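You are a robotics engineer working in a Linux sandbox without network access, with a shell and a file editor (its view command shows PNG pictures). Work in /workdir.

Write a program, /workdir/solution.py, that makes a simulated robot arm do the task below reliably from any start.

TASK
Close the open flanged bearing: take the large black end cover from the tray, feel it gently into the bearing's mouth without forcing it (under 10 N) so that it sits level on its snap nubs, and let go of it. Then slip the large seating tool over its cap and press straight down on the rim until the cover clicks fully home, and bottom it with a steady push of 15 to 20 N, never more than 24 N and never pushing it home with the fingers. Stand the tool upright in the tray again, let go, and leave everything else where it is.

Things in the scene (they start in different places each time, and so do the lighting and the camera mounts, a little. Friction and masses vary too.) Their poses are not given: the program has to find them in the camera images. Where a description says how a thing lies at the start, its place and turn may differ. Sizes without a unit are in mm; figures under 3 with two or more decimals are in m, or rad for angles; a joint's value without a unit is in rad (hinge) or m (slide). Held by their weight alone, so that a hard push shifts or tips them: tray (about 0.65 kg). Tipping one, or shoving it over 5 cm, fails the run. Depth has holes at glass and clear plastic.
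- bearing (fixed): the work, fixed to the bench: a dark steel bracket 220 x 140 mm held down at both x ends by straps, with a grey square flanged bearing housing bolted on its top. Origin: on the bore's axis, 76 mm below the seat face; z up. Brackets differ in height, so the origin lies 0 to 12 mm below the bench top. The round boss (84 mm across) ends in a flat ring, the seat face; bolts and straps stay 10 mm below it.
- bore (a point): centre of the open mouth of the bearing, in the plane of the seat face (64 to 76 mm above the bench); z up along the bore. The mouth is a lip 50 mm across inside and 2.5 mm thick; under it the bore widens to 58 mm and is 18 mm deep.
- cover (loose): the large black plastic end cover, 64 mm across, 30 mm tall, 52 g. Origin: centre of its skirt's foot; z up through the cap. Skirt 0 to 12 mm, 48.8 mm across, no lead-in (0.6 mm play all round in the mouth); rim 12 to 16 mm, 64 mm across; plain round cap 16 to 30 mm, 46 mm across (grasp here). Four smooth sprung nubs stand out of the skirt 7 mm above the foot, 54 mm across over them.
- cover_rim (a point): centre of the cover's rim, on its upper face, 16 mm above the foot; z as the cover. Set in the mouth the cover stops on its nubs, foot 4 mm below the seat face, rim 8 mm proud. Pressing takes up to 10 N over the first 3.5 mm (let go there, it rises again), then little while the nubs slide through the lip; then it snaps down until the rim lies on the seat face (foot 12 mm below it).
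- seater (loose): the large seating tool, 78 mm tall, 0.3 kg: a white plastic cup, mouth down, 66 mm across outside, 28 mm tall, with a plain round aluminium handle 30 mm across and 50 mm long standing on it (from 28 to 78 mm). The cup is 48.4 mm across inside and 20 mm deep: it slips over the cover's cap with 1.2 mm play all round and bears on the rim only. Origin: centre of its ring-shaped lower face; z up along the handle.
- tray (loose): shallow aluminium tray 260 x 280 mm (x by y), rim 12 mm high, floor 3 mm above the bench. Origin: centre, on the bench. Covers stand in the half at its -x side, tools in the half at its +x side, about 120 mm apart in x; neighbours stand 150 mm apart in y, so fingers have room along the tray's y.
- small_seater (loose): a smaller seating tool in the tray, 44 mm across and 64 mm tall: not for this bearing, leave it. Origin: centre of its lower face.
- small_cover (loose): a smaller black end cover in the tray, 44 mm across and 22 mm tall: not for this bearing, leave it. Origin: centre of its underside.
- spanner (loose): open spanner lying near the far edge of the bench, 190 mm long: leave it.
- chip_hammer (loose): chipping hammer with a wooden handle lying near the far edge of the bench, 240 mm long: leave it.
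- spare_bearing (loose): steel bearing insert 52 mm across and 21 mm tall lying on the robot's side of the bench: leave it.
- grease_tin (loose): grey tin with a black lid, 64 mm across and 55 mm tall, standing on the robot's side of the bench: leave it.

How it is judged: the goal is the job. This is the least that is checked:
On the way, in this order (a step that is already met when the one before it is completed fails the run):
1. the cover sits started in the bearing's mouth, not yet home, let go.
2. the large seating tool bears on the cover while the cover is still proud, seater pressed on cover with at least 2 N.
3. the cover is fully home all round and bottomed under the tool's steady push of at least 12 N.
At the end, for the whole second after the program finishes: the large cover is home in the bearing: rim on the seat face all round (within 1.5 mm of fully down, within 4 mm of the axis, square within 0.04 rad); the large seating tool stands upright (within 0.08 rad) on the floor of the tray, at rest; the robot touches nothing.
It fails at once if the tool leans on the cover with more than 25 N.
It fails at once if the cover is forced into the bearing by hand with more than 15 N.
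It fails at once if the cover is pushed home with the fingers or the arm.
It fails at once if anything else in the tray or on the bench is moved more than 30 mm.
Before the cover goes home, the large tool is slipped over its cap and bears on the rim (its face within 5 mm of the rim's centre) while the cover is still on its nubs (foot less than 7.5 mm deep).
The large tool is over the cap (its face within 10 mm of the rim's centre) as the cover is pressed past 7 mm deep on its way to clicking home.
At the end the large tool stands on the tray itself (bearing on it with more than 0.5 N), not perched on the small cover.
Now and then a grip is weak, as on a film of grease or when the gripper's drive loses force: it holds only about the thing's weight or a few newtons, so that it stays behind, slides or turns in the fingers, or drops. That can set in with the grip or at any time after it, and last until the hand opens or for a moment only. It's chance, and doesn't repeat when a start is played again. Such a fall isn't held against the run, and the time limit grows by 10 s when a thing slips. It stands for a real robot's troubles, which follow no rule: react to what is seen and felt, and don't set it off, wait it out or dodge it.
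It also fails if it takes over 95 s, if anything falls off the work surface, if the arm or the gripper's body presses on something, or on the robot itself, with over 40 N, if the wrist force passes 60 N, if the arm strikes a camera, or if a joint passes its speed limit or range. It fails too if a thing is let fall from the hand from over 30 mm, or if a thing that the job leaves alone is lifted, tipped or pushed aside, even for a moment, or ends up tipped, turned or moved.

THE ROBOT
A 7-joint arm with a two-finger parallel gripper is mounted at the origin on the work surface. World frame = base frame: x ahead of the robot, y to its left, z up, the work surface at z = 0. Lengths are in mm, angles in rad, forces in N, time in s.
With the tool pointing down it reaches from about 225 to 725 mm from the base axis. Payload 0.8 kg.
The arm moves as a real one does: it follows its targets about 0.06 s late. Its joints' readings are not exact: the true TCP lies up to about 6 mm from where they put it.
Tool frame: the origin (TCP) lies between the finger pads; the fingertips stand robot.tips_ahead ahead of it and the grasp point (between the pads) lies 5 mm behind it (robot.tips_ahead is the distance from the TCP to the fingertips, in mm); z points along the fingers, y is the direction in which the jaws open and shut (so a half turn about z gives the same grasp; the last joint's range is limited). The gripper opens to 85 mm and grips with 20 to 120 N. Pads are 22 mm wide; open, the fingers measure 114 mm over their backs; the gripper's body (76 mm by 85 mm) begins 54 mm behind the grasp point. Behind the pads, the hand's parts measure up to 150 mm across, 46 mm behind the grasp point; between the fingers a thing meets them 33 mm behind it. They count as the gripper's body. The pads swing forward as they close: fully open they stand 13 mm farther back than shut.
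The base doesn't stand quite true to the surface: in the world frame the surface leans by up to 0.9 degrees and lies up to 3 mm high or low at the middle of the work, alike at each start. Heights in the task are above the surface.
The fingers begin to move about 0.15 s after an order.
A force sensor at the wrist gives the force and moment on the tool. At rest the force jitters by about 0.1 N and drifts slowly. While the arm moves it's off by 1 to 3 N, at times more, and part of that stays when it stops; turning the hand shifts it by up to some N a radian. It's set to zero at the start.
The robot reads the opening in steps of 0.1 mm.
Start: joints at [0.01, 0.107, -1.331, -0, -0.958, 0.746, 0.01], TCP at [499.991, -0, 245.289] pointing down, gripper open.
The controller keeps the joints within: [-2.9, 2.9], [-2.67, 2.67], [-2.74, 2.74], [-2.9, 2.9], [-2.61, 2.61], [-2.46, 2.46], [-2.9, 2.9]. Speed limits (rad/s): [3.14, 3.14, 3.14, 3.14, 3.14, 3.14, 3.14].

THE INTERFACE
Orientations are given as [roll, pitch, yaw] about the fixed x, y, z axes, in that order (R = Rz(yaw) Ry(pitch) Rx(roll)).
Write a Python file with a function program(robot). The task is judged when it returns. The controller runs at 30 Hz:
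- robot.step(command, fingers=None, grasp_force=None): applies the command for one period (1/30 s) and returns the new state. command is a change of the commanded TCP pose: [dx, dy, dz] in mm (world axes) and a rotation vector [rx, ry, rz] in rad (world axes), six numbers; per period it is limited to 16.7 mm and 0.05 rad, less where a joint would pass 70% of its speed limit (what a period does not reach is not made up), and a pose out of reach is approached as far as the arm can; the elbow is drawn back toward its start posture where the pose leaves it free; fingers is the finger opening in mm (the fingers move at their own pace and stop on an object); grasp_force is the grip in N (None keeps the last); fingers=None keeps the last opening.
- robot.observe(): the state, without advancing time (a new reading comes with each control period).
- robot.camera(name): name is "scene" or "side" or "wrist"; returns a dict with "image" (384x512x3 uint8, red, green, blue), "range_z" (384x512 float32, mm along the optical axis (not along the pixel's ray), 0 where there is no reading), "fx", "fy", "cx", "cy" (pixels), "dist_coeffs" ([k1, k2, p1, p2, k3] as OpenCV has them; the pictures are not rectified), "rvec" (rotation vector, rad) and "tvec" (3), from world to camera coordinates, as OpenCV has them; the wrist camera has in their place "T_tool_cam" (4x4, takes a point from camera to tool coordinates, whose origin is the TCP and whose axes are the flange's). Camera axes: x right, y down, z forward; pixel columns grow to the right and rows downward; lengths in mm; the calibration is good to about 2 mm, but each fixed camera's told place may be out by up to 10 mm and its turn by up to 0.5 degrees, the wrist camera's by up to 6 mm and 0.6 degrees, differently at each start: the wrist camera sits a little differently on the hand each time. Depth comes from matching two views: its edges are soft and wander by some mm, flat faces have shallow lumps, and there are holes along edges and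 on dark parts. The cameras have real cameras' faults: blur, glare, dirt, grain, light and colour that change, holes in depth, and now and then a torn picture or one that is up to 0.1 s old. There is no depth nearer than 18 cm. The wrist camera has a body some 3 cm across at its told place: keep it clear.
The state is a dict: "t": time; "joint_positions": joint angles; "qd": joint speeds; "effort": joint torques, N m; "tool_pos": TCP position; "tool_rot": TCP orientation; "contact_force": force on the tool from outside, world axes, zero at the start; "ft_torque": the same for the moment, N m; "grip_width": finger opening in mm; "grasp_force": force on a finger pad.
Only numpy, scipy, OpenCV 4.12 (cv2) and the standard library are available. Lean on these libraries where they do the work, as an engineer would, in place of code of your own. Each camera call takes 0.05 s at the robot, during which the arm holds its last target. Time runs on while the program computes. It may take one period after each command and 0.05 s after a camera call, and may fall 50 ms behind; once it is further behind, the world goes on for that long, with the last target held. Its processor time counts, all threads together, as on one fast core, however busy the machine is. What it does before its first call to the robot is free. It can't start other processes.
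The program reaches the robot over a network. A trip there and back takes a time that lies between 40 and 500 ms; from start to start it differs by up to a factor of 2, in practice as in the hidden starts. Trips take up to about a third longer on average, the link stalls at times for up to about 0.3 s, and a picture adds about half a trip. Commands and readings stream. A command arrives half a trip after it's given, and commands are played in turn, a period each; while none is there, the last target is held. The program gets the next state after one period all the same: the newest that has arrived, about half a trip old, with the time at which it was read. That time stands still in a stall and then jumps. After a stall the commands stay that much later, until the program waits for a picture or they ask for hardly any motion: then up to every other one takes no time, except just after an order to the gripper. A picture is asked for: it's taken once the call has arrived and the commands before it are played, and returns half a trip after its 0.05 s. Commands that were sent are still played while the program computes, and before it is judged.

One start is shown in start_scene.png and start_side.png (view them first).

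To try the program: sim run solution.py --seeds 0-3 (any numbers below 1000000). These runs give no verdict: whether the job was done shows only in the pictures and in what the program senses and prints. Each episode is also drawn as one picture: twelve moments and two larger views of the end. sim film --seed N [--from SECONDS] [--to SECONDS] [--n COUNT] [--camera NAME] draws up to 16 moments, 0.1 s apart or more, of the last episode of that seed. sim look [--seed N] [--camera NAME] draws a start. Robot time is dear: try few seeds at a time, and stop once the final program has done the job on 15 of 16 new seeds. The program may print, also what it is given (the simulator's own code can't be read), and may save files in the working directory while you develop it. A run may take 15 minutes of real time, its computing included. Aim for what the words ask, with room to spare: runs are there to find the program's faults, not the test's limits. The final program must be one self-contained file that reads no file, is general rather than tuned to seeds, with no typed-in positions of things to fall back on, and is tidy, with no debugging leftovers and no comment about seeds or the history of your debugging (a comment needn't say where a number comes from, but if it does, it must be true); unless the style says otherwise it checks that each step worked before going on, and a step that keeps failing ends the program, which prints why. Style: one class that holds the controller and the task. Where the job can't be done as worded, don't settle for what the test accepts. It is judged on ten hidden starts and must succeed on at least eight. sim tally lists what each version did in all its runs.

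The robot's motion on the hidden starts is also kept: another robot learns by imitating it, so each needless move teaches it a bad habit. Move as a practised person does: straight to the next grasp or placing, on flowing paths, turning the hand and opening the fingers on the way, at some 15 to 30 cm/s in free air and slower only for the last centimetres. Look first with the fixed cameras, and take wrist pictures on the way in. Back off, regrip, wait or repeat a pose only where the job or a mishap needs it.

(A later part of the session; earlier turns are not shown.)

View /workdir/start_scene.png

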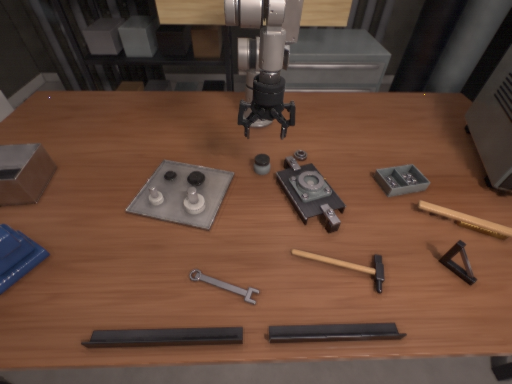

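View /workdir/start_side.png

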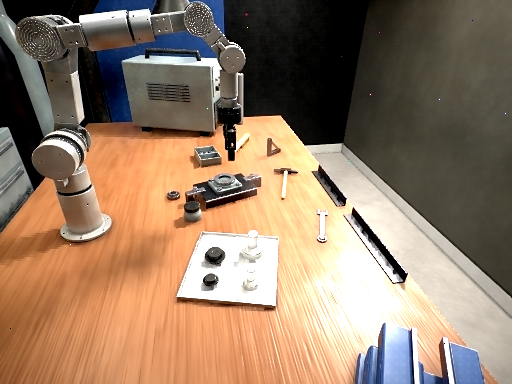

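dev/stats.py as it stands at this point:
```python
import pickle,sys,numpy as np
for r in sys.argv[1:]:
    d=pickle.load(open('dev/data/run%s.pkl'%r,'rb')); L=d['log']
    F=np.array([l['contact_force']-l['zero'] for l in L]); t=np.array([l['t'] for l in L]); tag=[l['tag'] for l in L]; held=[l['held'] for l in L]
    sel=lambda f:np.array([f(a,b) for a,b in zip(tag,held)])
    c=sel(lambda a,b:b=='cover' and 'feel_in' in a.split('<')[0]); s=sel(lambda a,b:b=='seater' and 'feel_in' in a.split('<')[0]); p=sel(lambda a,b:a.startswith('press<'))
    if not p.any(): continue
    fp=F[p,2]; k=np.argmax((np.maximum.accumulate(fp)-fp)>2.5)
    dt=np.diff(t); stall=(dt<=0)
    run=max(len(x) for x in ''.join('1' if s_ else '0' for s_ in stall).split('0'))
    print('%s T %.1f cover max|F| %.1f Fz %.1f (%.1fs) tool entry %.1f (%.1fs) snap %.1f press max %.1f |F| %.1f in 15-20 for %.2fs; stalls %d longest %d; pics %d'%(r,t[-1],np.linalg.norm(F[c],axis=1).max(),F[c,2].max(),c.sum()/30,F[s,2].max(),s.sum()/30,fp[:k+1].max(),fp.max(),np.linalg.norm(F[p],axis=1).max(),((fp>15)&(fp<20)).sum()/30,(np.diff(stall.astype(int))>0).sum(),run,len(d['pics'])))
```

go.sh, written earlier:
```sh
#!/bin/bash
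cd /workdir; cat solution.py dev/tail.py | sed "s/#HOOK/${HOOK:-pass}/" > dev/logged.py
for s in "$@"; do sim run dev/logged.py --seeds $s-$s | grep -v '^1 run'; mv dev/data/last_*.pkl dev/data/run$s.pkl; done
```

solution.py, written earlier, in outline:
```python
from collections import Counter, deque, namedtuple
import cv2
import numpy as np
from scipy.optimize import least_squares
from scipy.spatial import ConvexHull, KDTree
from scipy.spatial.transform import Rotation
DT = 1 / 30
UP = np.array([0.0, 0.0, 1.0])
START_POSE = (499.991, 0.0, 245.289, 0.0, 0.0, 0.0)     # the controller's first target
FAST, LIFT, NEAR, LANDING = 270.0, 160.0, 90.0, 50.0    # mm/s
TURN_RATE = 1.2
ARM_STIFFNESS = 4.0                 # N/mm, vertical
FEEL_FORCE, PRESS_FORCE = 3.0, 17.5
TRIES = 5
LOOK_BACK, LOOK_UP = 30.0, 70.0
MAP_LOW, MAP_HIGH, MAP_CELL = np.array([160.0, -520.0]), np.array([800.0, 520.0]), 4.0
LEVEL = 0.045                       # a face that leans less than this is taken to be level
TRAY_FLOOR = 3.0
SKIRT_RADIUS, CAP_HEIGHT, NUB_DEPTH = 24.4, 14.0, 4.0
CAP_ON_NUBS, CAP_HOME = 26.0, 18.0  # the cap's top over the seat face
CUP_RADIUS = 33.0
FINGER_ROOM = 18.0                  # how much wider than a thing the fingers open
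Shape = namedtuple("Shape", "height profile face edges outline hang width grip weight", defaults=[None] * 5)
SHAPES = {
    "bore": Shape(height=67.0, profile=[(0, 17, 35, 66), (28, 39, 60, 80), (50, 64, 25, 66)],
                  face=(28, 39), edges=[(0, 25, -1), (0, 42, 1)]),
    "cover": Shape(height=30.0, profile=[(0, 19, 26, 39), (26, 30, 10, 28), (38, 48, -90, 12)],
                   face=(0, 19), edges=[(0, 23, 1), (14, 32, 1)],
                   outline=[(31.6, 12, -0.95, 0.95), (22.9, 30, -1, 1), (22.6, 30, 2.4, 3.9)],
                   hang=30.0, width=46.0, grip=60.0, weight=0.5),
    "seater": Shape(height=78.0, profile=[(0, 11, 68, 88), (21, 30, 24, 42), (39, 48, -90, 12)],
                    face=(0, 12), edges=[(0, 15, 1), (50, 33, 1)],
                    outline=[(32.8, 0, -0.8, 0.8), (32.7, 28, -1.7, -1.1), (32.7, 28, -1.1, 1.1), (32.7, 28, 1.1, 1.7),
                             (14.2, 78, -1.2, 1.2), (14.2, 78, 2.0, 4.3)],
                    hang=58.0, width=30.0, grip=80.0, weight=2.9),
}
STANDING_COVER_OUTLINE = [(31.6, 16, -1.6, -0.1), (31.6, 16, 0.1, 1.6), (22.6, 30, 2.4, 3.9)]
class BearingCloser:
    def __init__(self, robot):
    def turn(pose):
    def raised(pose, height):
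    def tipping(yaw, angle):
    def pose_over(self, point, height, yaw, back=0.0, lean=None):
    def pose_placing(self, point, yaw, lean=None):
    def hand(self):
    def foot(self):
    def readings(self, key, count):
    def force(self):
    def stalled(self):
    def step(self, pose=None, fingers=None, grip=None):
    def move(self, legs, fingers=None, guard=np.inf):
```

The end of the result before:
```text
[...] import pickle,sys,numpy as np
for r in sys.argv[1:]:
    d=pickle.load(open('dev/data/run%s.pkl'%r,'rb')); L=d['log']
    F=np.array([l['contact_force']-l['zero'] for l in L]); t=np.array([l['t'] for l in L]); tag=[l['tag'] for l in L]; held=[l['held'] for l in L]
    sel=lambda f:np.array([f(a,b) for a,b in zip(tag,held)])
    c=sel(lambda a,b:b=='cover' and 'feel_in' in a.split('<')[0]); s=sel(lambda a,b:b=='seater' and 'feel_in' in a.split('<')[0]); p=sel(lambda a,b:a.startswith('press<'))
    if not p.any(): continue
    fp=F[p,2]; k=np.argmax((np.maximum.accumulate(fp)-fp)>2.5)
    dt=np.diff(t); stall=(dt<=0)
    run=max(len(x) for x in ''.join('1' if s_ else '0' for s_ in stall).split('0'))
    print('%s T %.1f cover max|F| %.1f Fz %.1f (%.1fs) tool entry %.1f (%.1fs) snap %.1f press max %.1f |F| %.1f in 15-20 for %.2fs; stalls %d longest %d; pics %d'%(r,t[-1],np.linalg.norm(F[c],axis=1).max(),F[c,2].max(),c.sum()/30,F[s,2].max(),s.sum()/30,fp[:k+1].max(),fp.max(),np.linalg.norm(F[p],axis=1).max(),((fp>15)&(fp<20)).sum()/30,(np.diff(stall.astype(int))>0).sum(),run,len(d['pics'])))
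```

```bash
cd /workdir && dev/go.sh 1004 1002 && python3 dev/stats.py 1004 1002
```

```text
seed 1004: ran (31.62 s, 0.43 s of it while the program computed)
  peaks (forces smoothed over 0.04 s; joint_speed as a share of its limit): {'wrist_N': 14.35, 'joint_speed': 0.2}
  printed:
       2.4 fit_circles [-0.28 -0.32]
       2.4 in_mouth [  80.58 -333.27  -39.73] [ 2.24 -1.76  6.48] 0 0.0
       7.1 fit_circles [ 0.17 -0.53]
       7.1 slip_in_hand -0.07 0.02 0.01
       10.3 feel_in 4.28 [-0.58  0.23 -4.28]
       12.0 fit_circles [-0.38 -0.38]
       12.0 in_mouth [-0.06  0.23 25.73] [ 2.24 -1.76  6.48] 0.5 0.0
    the cover sits on its nubs, 7.7 mm proud
       14.2 fit_circles [-0.69 -1.03]
       18.4 slip_in_hand -1.21 0.01 0.33
       21.8 feel_in 14.52 [  0.26   0.08 -14.52]
       25.0 press [1.3  0.33 4.48] [-3.6  -2.08 17.17]
    the cover is bottomed with 17.2 N, 0.5 mm proud by the tool's travel
       29.9 fit_circles [-0.71 -0.94]
    done: the cover is home and the tool stands in the tray
seed 1004 drawn, picture: /workdir/pics/film_50_1004.png
seed 1002: ran (32.66 s, 0.27 s of it while the program computed)
  peaks (forces smoothed over 0.04 s; joint_speed as a share of its limit): {'wrist_N': 14.73, 'joint_speed': 0.24}
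  printed:
    survey: the fixed cameras do not show the seater; trying again
       2.8 fit_circles [-0.4  -0.42]
       2.8 in_mouth [148.19 249.86 -35.96] [-1.   -1.24  6.  ] 0 0.3
       7.6 fit_circles [ 0.1  -0.51]
       7.6 slip_in_hand -0.4 0.05 0.36
       10.6 feel_in 4.21 [-0.67  0.21 -4.21]
       12.2 fit_circles [-0.26 -0.44]
       12.2 in_mouth [-0.44 -0.13 25.76] [-1.   -1.24  6.  ] 0.5 0.3
    the cover sits on its nubs, 7.8 mm proud
       14.7 fit_circles [-0.63 -0.91]
       19.3 slip_in_hand 0.37 0.01 0.47
       22.7 feel_in 14.54 [  0.37  -0.13 -14.54]
       25.6 press [-0.08 -0.28  4.48] [-4.87  1.85 17.59]
    the cover is bottomed with 17.6 N, 0.5 mm proud by the tool's travel
       31.0 fit_circles [-0.65 -1.02]
    done: the cover is home and the tool stands in the tray
seed 1002 drawn, picture: /workdir/pics/film_51_1002.png
1004 T 29.7 cover max|F| 1.5 Fz 1.3 (2.2s) tool entry 2.5 (2.5s) snap 6.3 press max 17.3 |F| 17.8 in 15-20 for 1.33s; stalls 5 longest 5; pics 12
1002 T 30.9 cover max|F| 1.7 Fz 1.3 (2.0s) tool entry 2.9 (2.6s) snap 6.8 press max 17.6 |F| 18.4 in 15-20 for 1.13s; stalls 2 longest 3; pics 16
```

```bash
cd /workdir && cat > dev/scores.py <<'EOF'
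import sys,pickle,glob,numpy as np,cv2
sys.path.insert(0,'.')
import solution as S
from solution import *
class R:
    tips_ahead=13
    def __init__(s,pics): s.pics=list(pics); s.st=s.pics[0]['st']
    def observe(s): return s.st
    def camera(s,n):
        while True:
            p=s.pics.pop(0)
            if p['cam']==n: s.st=p['st']; return p
for f in sys.argv[1:]:
    d=pickle.load(open('dev/data/run%s.pkl'%f,'rb'))
    pics=[p for p in d['pics'] if 'survey' in p['name']]
    n=sum(p['cam']=='scene' for p in pics)
    c=BearingCloser(R(pics)); ims=[]
    for k in range(n):
        grids,planes=c.fixed_maps()
        out=[]
        for name in SHAPES:
            sc=[cv2.dilate(c.match(g,name,MAP_CELL),np.ones((3,3))) for g in grids]
            m=cv2.GaussianBlur(np.mean(sc,axis=0),(0,0),1); i=np.unravel_index(m.argmax(),m.shape)
            m2=m.copy(); cv2.circle(m2,(int(i[1]),int(i[0])),12,0,-1)
            out.append('%s %.2f (%.2f %.2f) 2nd %.2f'%(name,m.max(),sc[0][i],sc[1][i],m2.max()))
        print(f,k,' | '.join(out))
        ims.append(np.hstack([cv2.applyColorMap(np.clip((g+10)*2.5,0,255).astype(np.uint8),cv2.COLORMAP_TURBO)*(g>-99)[...,None] for g in grids]))
if ims:
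    a=cv2.resize(np.vstack(ims).astype(np.uint8),None,fx=3,fy=3,interpolation=cv2.INTER_NEAREST)
    cv2.imwrite('pics/tmp.png',a)
    cv2.imwrite('pics/tmp2.png',np.vstack([np.hstack([p['image'][...,::-1] for p in pics if p['cam']==cam]) for cam in('scene','side')]))
EOF
python3 dev/scores.py $(ls dev/data | grep -oP 'run\K\d+' | sort -n | grep -v 1002) 1002 2>&1 | tail -40
```

```text
0 0 bore 0.52 (0.67 0.41) 2nd 0.18 | cover 0.49 (0.60 0.42) 2nd 0.14 | seater 0.58 (0.67 0.55) 2nd 0.02
1 0 bore 0.75 (0.79 0.73) 2nd 0.18 | cover 0.48 (0.53 0.47) 2nd 0.12 | seater 0.44 (0.57 0.35) 2nd 0.02
2 0 bore 0.45 (0.76 0.17) 2nd 0.19 | cover 0.44 (0.59 0.39) 2nd 0.10 | seater 0.50 (0.58 0.53) 2nd 0.04
3 0 bore 0.76 (0.80 0.75) 2nd 0.19 | cover 0.55 (0.62 0.54) 2nd 0.10 | seater 0.52 (0.67 0.43) 2nd 0.02
4 0 bore 0.59 (0.76 0.44) 2nd 0.19 | cover 0.46 (0.56 0.40) 2nd 0.11 | seater 0.58 (0.63 0.57) 2nd 0.04
5 0 bore 0.77 (0.82 0.76) 2nd 0.17 | cover 0.53 (0.65 0.48) 2nd 0.11 | seater 0.47 (0.64 0.36) 2nd 0.03
6 0 bore 0.62 (0.75 0.52) 2nd 0.19 | cover 0.46 (0.57 0.40) 2nd 0.11 | seater 0.56 (0.67 0.50) 2nd 0.03
7 0 bore 0.73 (0.79 0.71) 2nd 0.19 | cover 0.45 (0.55 0.37) 2nd 0.11 | seater 0.49 (0.65 0.35) 2nd 0.02
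8 0 bore 0.68 (0.79 0.59) 2nd 0.17 | cover 0.50 (0.56 0.53) 2nd 0.11 | seater 0.56 (0.69 0.53) 2nd 0.03
9 0 bore 0.75 (0.76 0.77) 2nd 0.20 | cover 0.47 (0.56 0.41) 2nd 0.11 | seater 0.53 (0.70 0.41) 2nd 0.04
10 0 bore 0.59 (0.69 0.55) 2nd 0.18 | cover 0.47 (0.54 0.47) 2nd 0.12 | seater 0.56 (0.67 0.52) 2nd 0.03
11 0 bore 0.61 (0.74 0.51) 2nd 0.19 | cover 0.52 (0.63 0.51) 2nd 0.10 | seater 0.58 (0.71 0.50) 2nd 0.02
12 0 bore 0.75 (0.77 0.76) 2nd 0.16 | cover 0.36 (0.57 0.21) 2nd 0.11 | seater 0.46 (0.64 0.38) 2nd 0.02
13 0 bore 0.75 (0.79 0.74) 2nd 0.19 | cover 0.37 (0.53 0.24) 2nd 0.13 | seater 0.41 (0.67 0.19) 2nd 0.03
20 0 bore 0.76 (0.78 0.77) 2nd 0.18 | cover 0.48 (0.57 0.42) 2nd 0.15 | seater 0.47 (0.66 0.32) 2nd 0.02
21 0 bore 0.53 (0.76 0.31) 2nd 0.17 | cover 0.54 (0.57 0.57) 2nd 0.11 | seater 0.61 (0.66 0.62) 2nd 0.03
22 0 bore 0.65 (0.81 0.53) 2nd 0.16 | cover 0.39 (0.50 0.31) 2nd 0.13 | seater 0.28 (0.54 0.04) 2nd 0.02
23 0 bore 0.58 (0.75 0.44) 2nd 0.18 | cover 0.50 (0.55 0.51) 2nd 0.15 | seater 0.61 (0.66 0.65) 2nd 0.02
24 0 bore 0.75 (0.81 0.74) 2nd 0.19 | cover 0.49 (0.60 0.45) 2nd 0.11 | seater 0.39 (0.63 0.18) 2nd 0.03
25 0 bore 0.56 (0.72 0.43) 2nd 0.17 | cover 0.46 (0.51 0.55) 2nd 0.12 | seater 0.52 (0.58 0.55) 2nd 0.03
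1004 0 bore 0.59 (0.78 0.44) 2nd 0.15 | cover 0.53 (0.62 0.52) 2nd 0.13 | seater 0.57 (0.68 0.56) 2nd 0.02
1002 0 bore 0.71 (0.78 0.72) 2nd 0.18 | cover 0.48 (0.63 0.47) 2nd 0.11 | seater 0.24 (0.40 0.16) 2nd 0.03
1002 1 bore 0.72 (0.76 0.75) 2nd 0.20 | cover 0.43 (0.59 0.39) 2nd 0.12 | seater 0.43 (0.65 0.26) 2nd 0.03
```

View /workdir/pics/tmp.png

View /workdir/pics/tmp2.png

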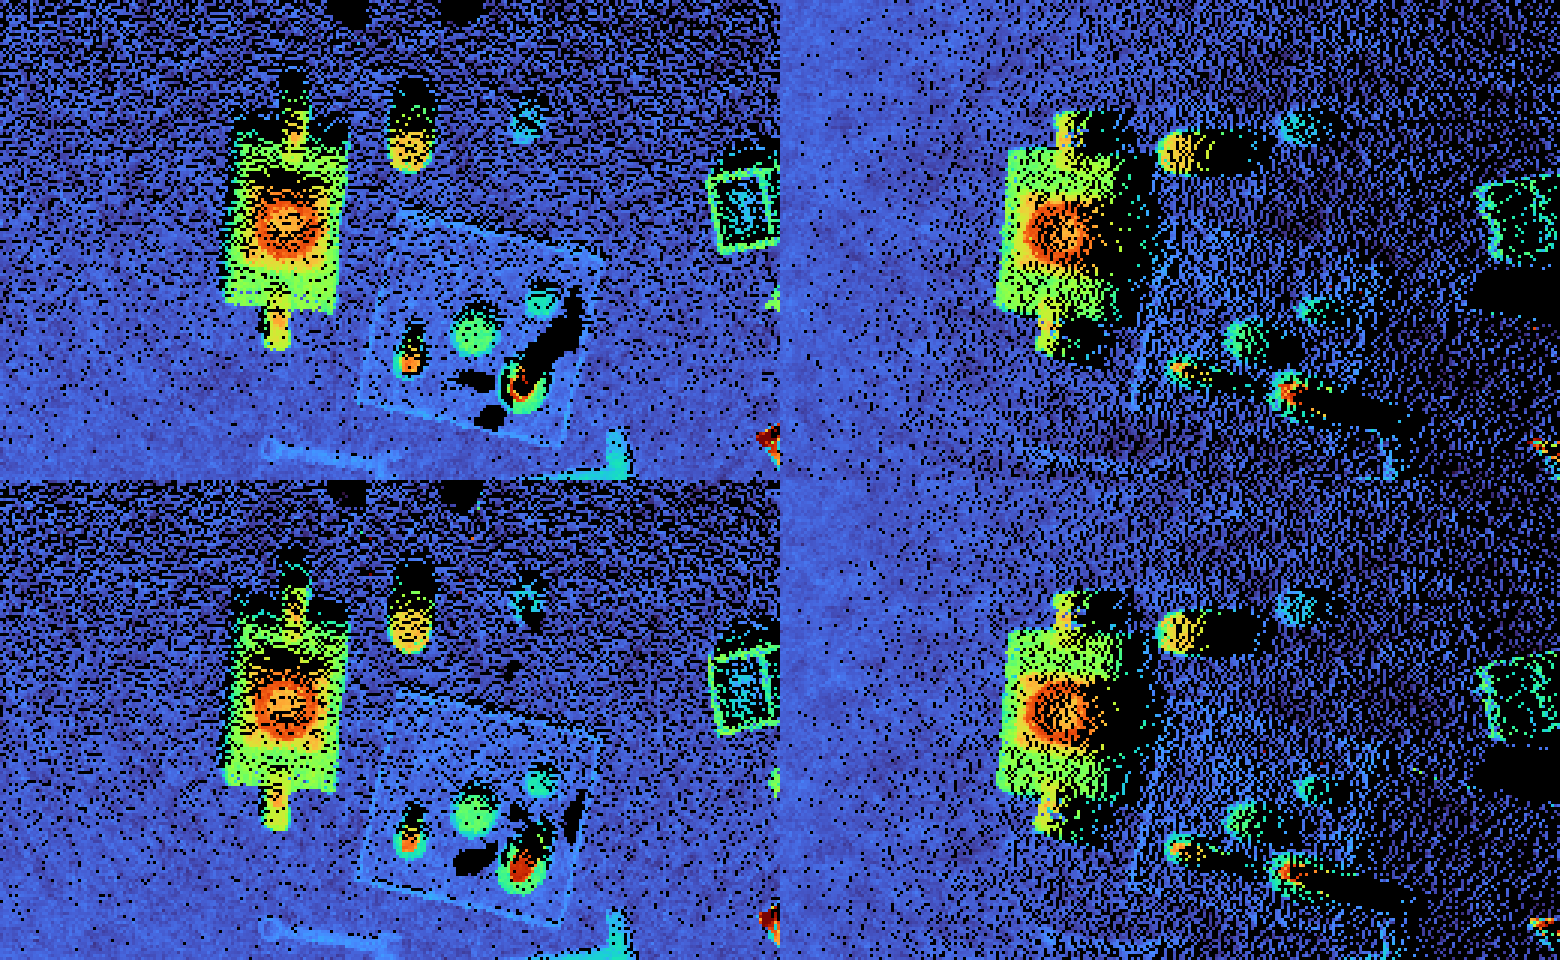

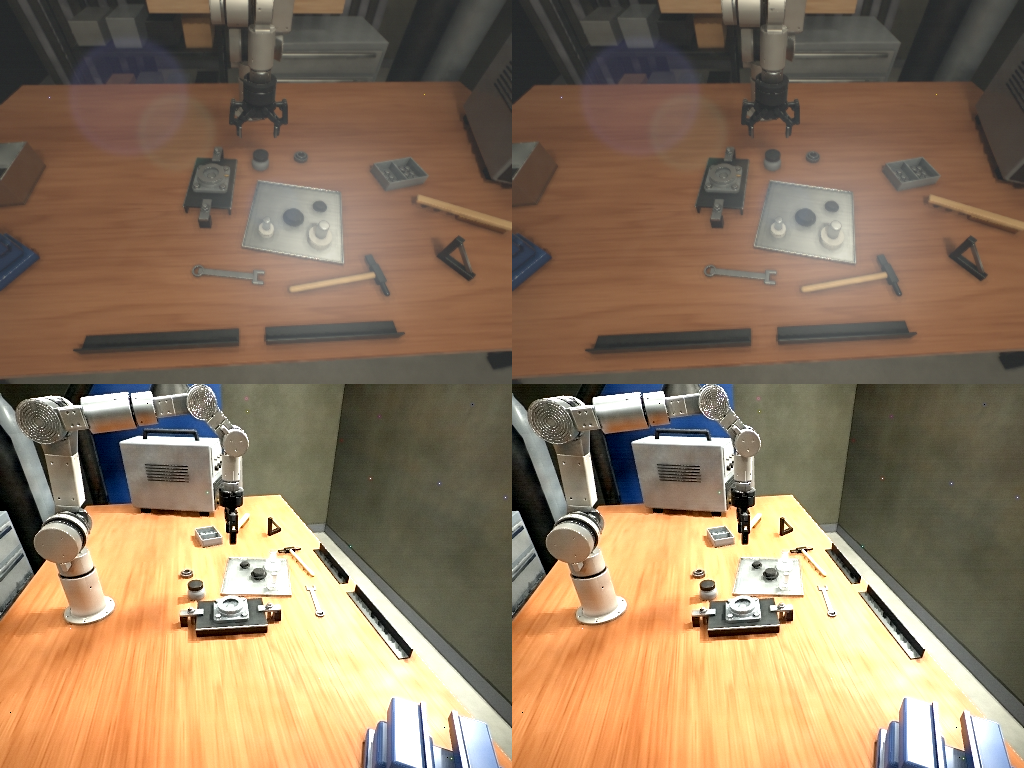

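```bash
cd /workdir && sim run solution.py --seeds 1008-1011
```

```text
seed 1008: ran (31.38 s, 0.37 s of it while the program computed)
  peaks (forces smoothed over 0.04 s; joint_speed as a share of its limit): {'wrist_N': 15.64, 'joint_speed': 0.27}
  printed:
    the cover sits on its nubs, 8.1 mm proud
    the cover is bottomed with 17.2 N, 1.0 mm proud by the tool's travel
    done: the cover is home and the tool stands in the tray
seed 1009: ran (33.81 s, 0.33 s of it while the program computed)
  peaks (forces smoothed over 0.04 s; joint_speed as a share of its limit): {'wrist_N': 13.87, 'joint_speed': 0.2}
  printed:
    the cover sits on its nubs, 7.6 mm proud
    the cover is bottomed with 17.5 N, 0.1 mm proud by the tool's travel
    done: the cover is home and the tool stands in the tray
seed 1010: ran (31.72 s, 0.33 s of it while the program computed)
  peaks (forces smoothed over 0.04 s; joint_speed as a share of its limit): {'wrist_N': 15.12, 'joint_speed': 0.25}
  printed:
    the cover sits on its nubs, 7.8 mm proud
    the cover is bottomed with 17.0 N, 0.5 mm proud by the tool's travel
    done: the cover is home and the tool stands in the tray
seed 1011: ran (39.38 s, 0.18 s of it while the program computed)
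  peaks (forces smoothed over 0.04 s; joint_speed as a share of its limit): {'wrist_N': 14.82, 'joint_speed': 0.21}
  printed:
    the cover sits on its nubs, 7.7 mm proud
    press_home: the tool gave way in the fingers; trying again
    the cover is bottomed with 17.3 N, 0.1 mm proud by the tool's travel
    done: the cover is home and the tool stands in the tray
seed 1008 drawn, picture: /workdir/pics/film_55_1008.png
seed 1009 drawn, picture: /workdir/pics/film_55_1009.png
seed 1010 drawn, picture: /workdir/pics/film_55_1010.png
seed 1011 drawn, picture: /workdir/pics/film_55_1011.png
4 run
```

```bash
cd /workdir && sim run solution.py --seeds 1012-1015
```

View /workdir/pics/film_55_1011.png

```text
seed 1012: ran (31.86 s, 0.39 s of it while the program computed)
  peaks (forces smoothed over 0.04 s; joint_speed as a share of its limit): {'wrist_N': 15.48, 'joint_speed': 0.23}
  printed:
    the cover sits on its nubs, 7.7 mm proud
    the cover is bottomed with 17.8 N, 0.6 mm proud by the tool's travel
    done: the cover is home and the tool stands in the tray
seed 1013: ran (32.27 s, 0.43 s of it while the program computed)
  peaks (forces smoothed over 0.04 s; joint_speed as a share of its limit): {'wrist_N': 14.11, 'joint_speed': 0.25}
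  printed:
    the cover sits on its nubs, 7.7 mm proud
    the cover is bottomed with 17.3 N, 0.4 mm proud by the tool's travel
    done: the cover is home and the tool stands in the tray
seed 1014: ran (36.23 s, 0.38 s of it while the program computed)
  peaks (forces smoothed over 0.04 s; joint_speed as a share of its limit): {'wrist_N': 14.57, 'joint_speed': 0.22}
  printed:
    start_cover: the cover slipped out of the fingers; trying again
    the cover sits on its nubs, 6.9 mm proud
    the cover is bottomed with 17.0 N, -0.4 mm proud by the tool's travel
    done: the cover is home and the tool stands in the tray
seed 1015: ran (39.35 s, 0.38 s of it while the program computed)
  peaks (forces smoothed over 0.04 s; joint_speed as a share of its limit): {'wrist_N': 14.75, 'joint_speed': 0.25}
  printed:
    the cover sits on its nubs, 7.7 mm proud
    press_home: the tool gave way in the fingers; trying again
    the cover is bottomed with 17.3 N, 0.3 mm proud by the tool's travel
    done: the cover is home and the tool stands in the tray
seed 1012 drawn, picture: /workdir/pics/film_59_1012.png
seed 1013 drawn, picture: /workdir/pics/film_59_1013.png
seed 1014 drawn, picture: /workdir/pics/film_59_1014.png
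seed 1015 drawn, picture: /workdir/pics/film_59_1015.png
4 run
```

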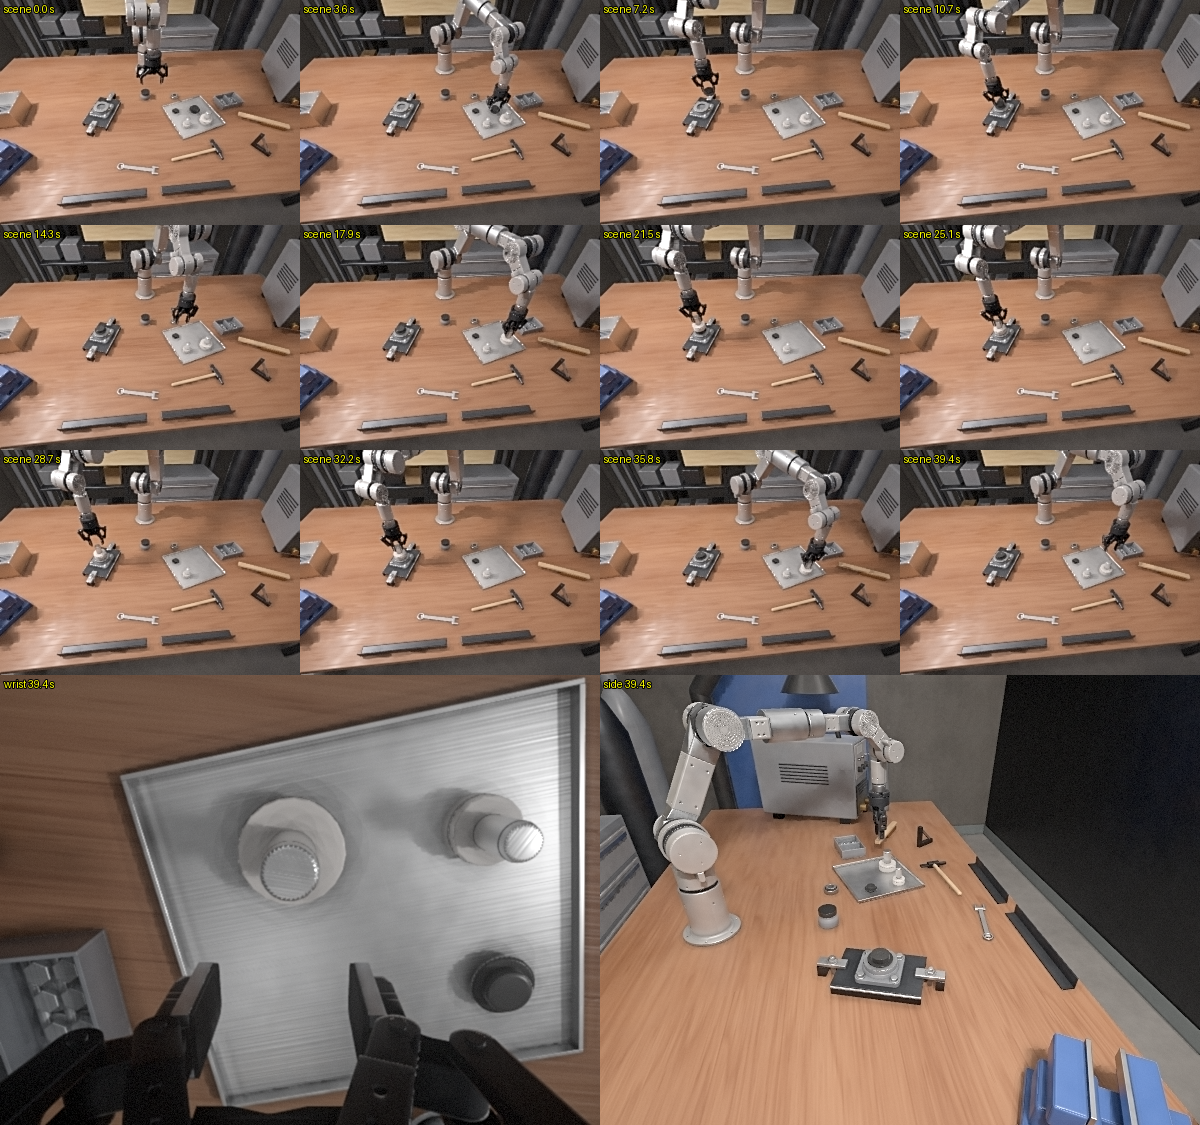

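```bash
cd /workdir && python3 - <<'EOF'
import cv2,numpy as np,glob
fs={}
for v in (45,49,55,59):
    for f in glob.glob('pics/film_%d_10*.png'%v): fs[int(f[-8:-4])]=f
side=[];wr=[]
for s in sorted(fs):
    im=cv2.imread(fs[s]); a=im[675:,600:][130:400,150:450].copy(); a=cv2.resize(a,None,fx=1.6,fy=1.6,interpolation=cv2.INTER_CUBIC)
    cv2.putText(a,str(s),(5,20),0,.7,(0,255,255),2); side.append(a)
    b=cv2.resize(im[675:,:600],None,fx=.7,fy=.7); cv2.putText(b,str(s),(5,40),0,.7,(0,255,255),2); wr.append(b)
cv2.imwrite('pics/tmp.png',np.vstack([np.hstack(side[i:i+4]) for i in range(0,16,4)]))
cv2.imwrite('pics/tmp2.png',np.vstack([np.hstack(wr[i:i+4]) for i in range(0,16,4)]))
EOF
sim film --seed 1014 --from 3 --to 11 --n 16 --camera side; sim tally | tail -4
```

View /workdir/pics/tmp.png

View /workdir/pics/tmp2.png

```text
picture: /workdir/pics/part_3_1014.png
version 16, dev/logged.py: 2 runs, on seeds 2,9; peak wrist force 15 N, highest fall 76 mm, largest shift of a thing to be left alone 1 mm
version 17, dev/logged.py: 1 runs, on seeds 10; peak wrist force 14 N, highest fall 1 mm, largest shift of a thing to be left alone 0 mm
version 18, solution.py as it stands: 16 runs, on seeds 1000-1015; peak wrist force 16 N, highest fall 2 mm, largest shift of a thing to be left alone 0 mm
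version 19, dev/logged.py: 2 runs, on seeds 1002,1004; peak wrist force 15 N, highest fall 1 mm, largest shift of a thing to be left alone 0 mm
```

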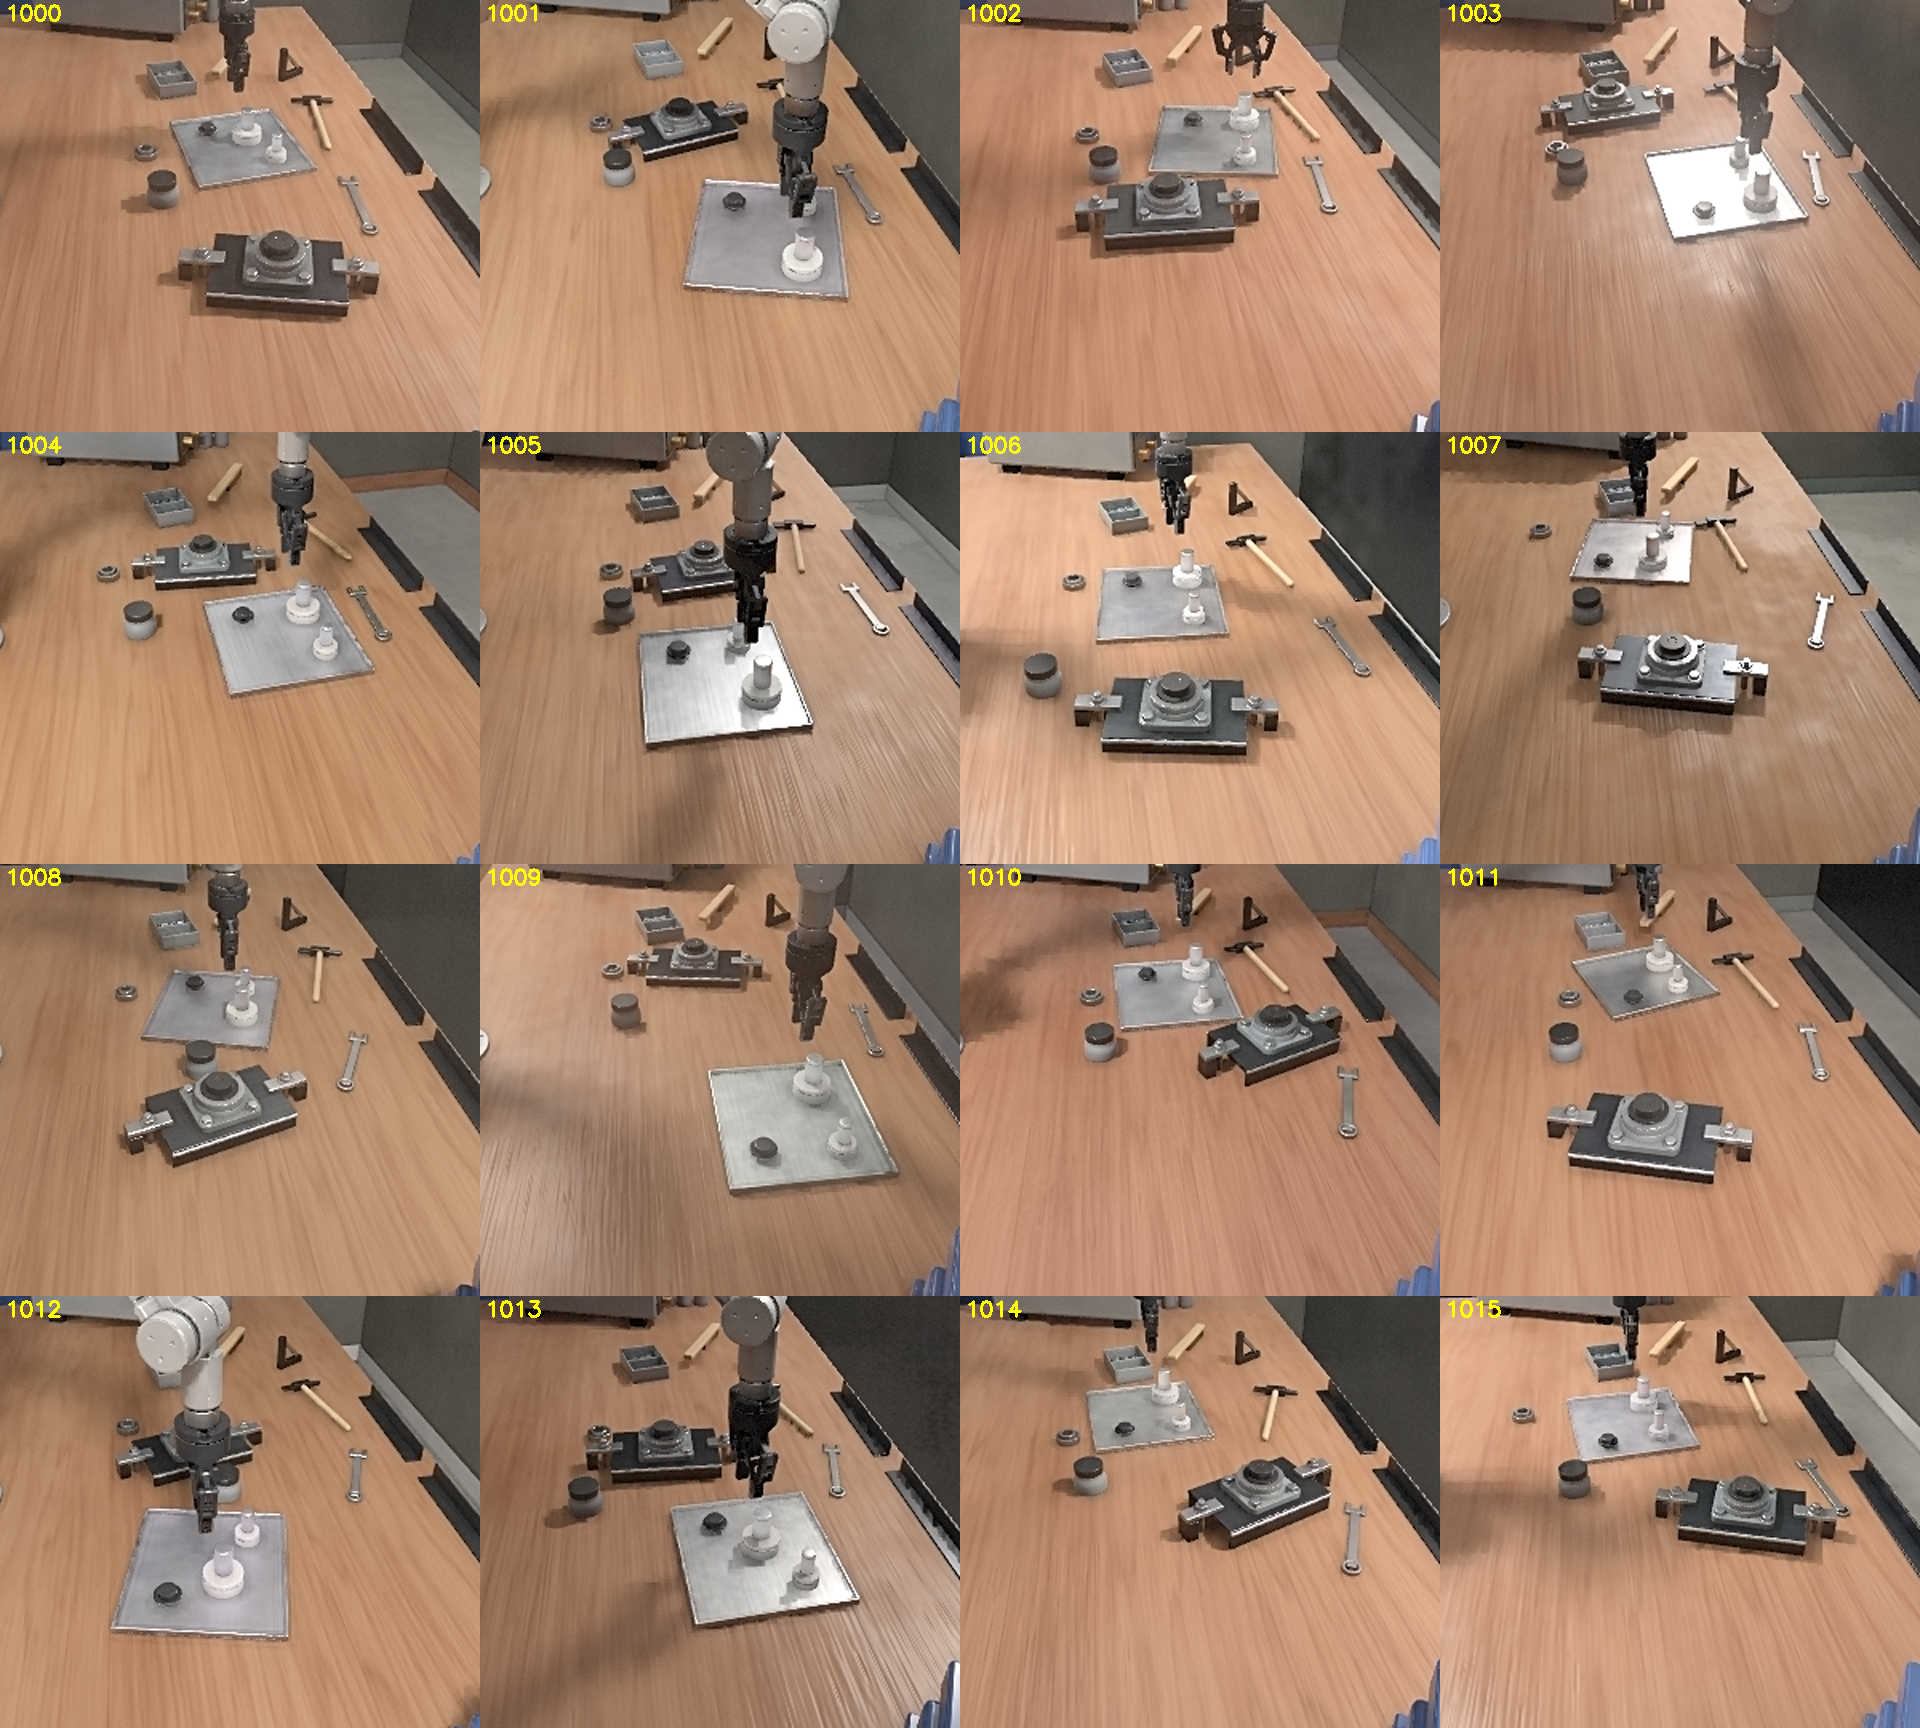

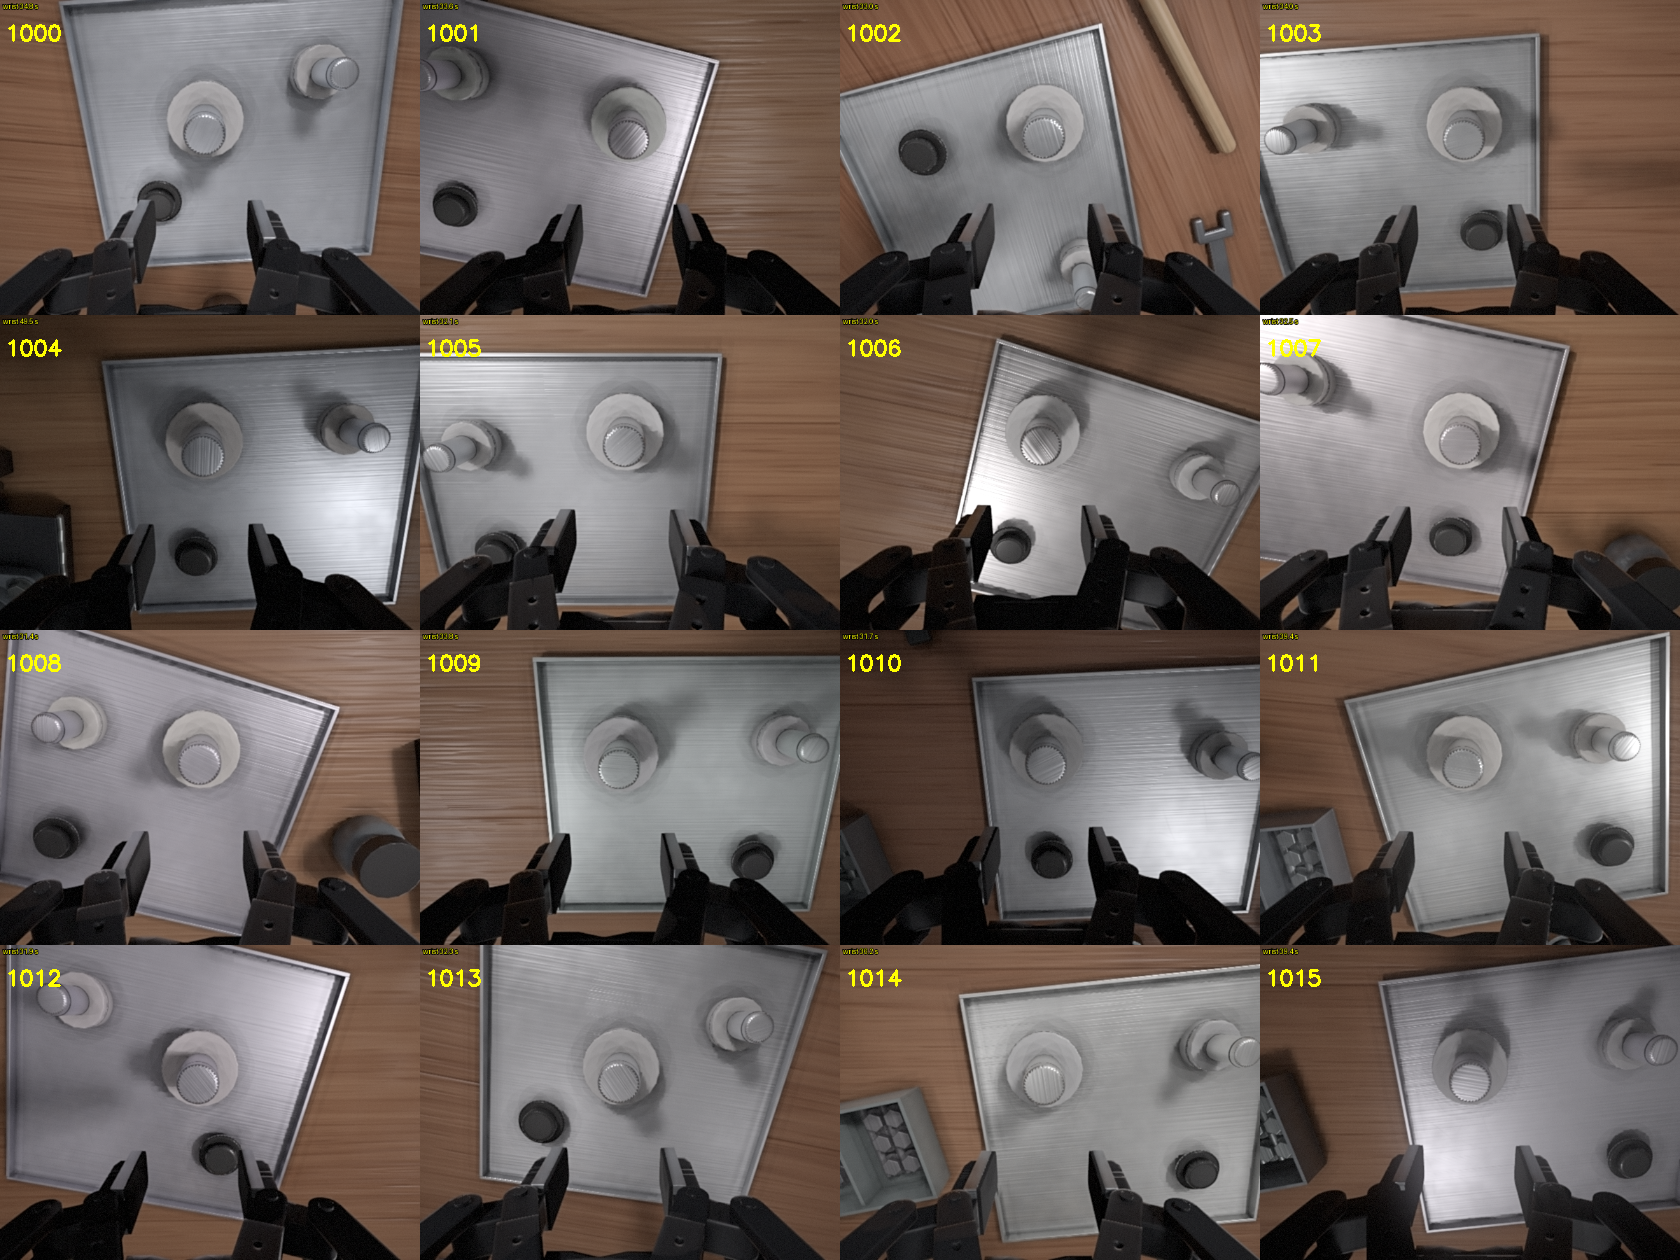

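```bash
cd /workdir && sim film --seed 1012 --from 25 --to 31.8 --n 4 --camera scene; md5sum solution.py; python3 -m pyflakes solution.py 2>&1 | head; grep -nE "seed|debug|open\(|pickle" solution.py
```

View /workdir/pics/part_3_1014.png

```text
picture: /workdir/pics/part_4_1012.png
1397ac2394702cf6122970e2690cf658  solution.py
```

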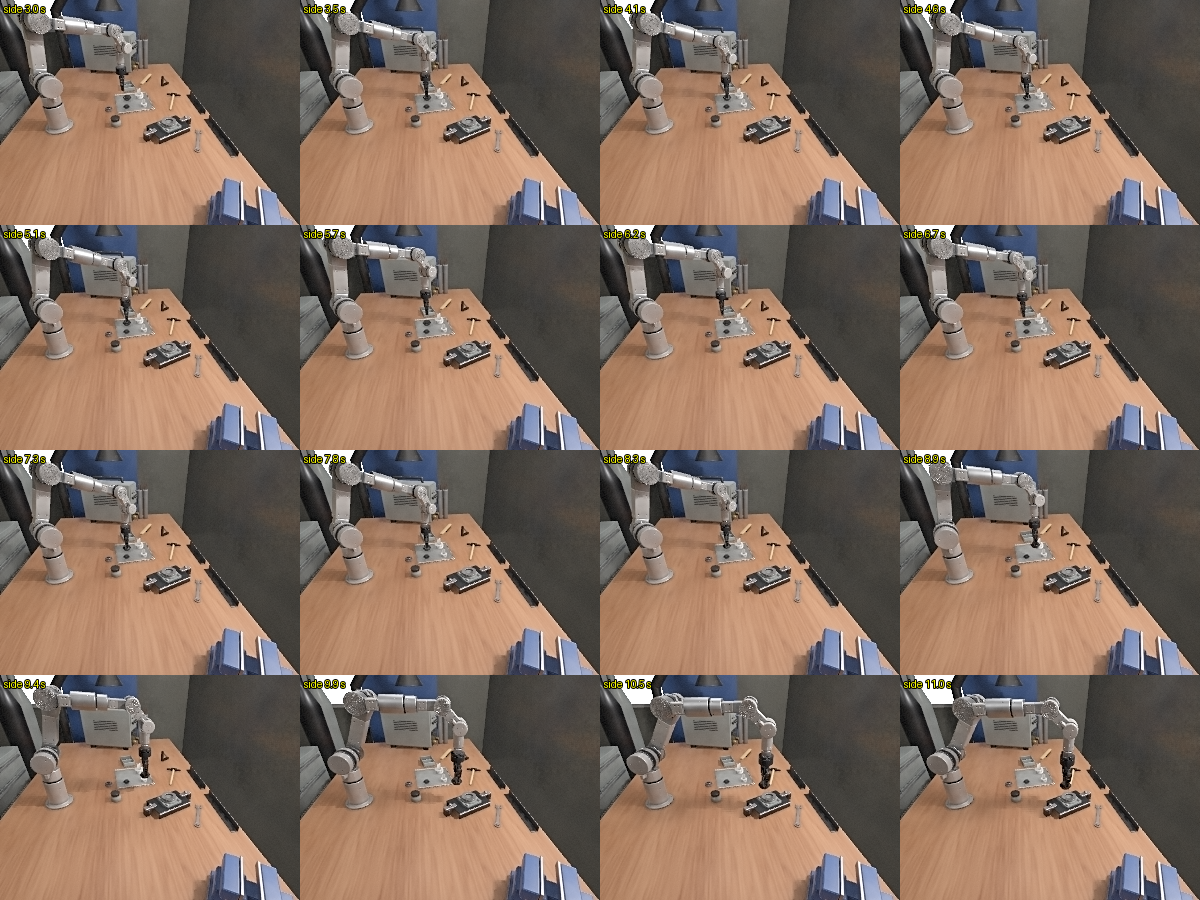

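View /workdir/pics/part_4_1012.png

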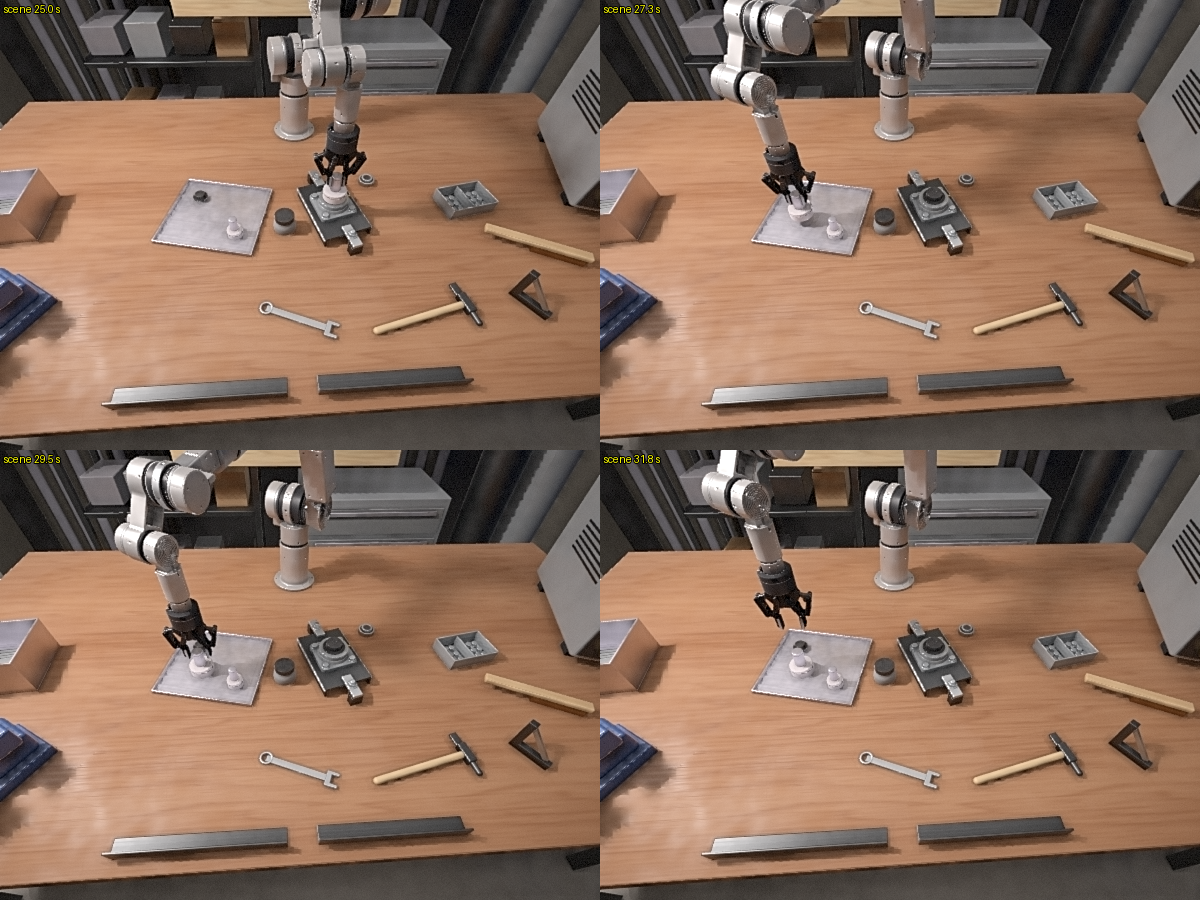

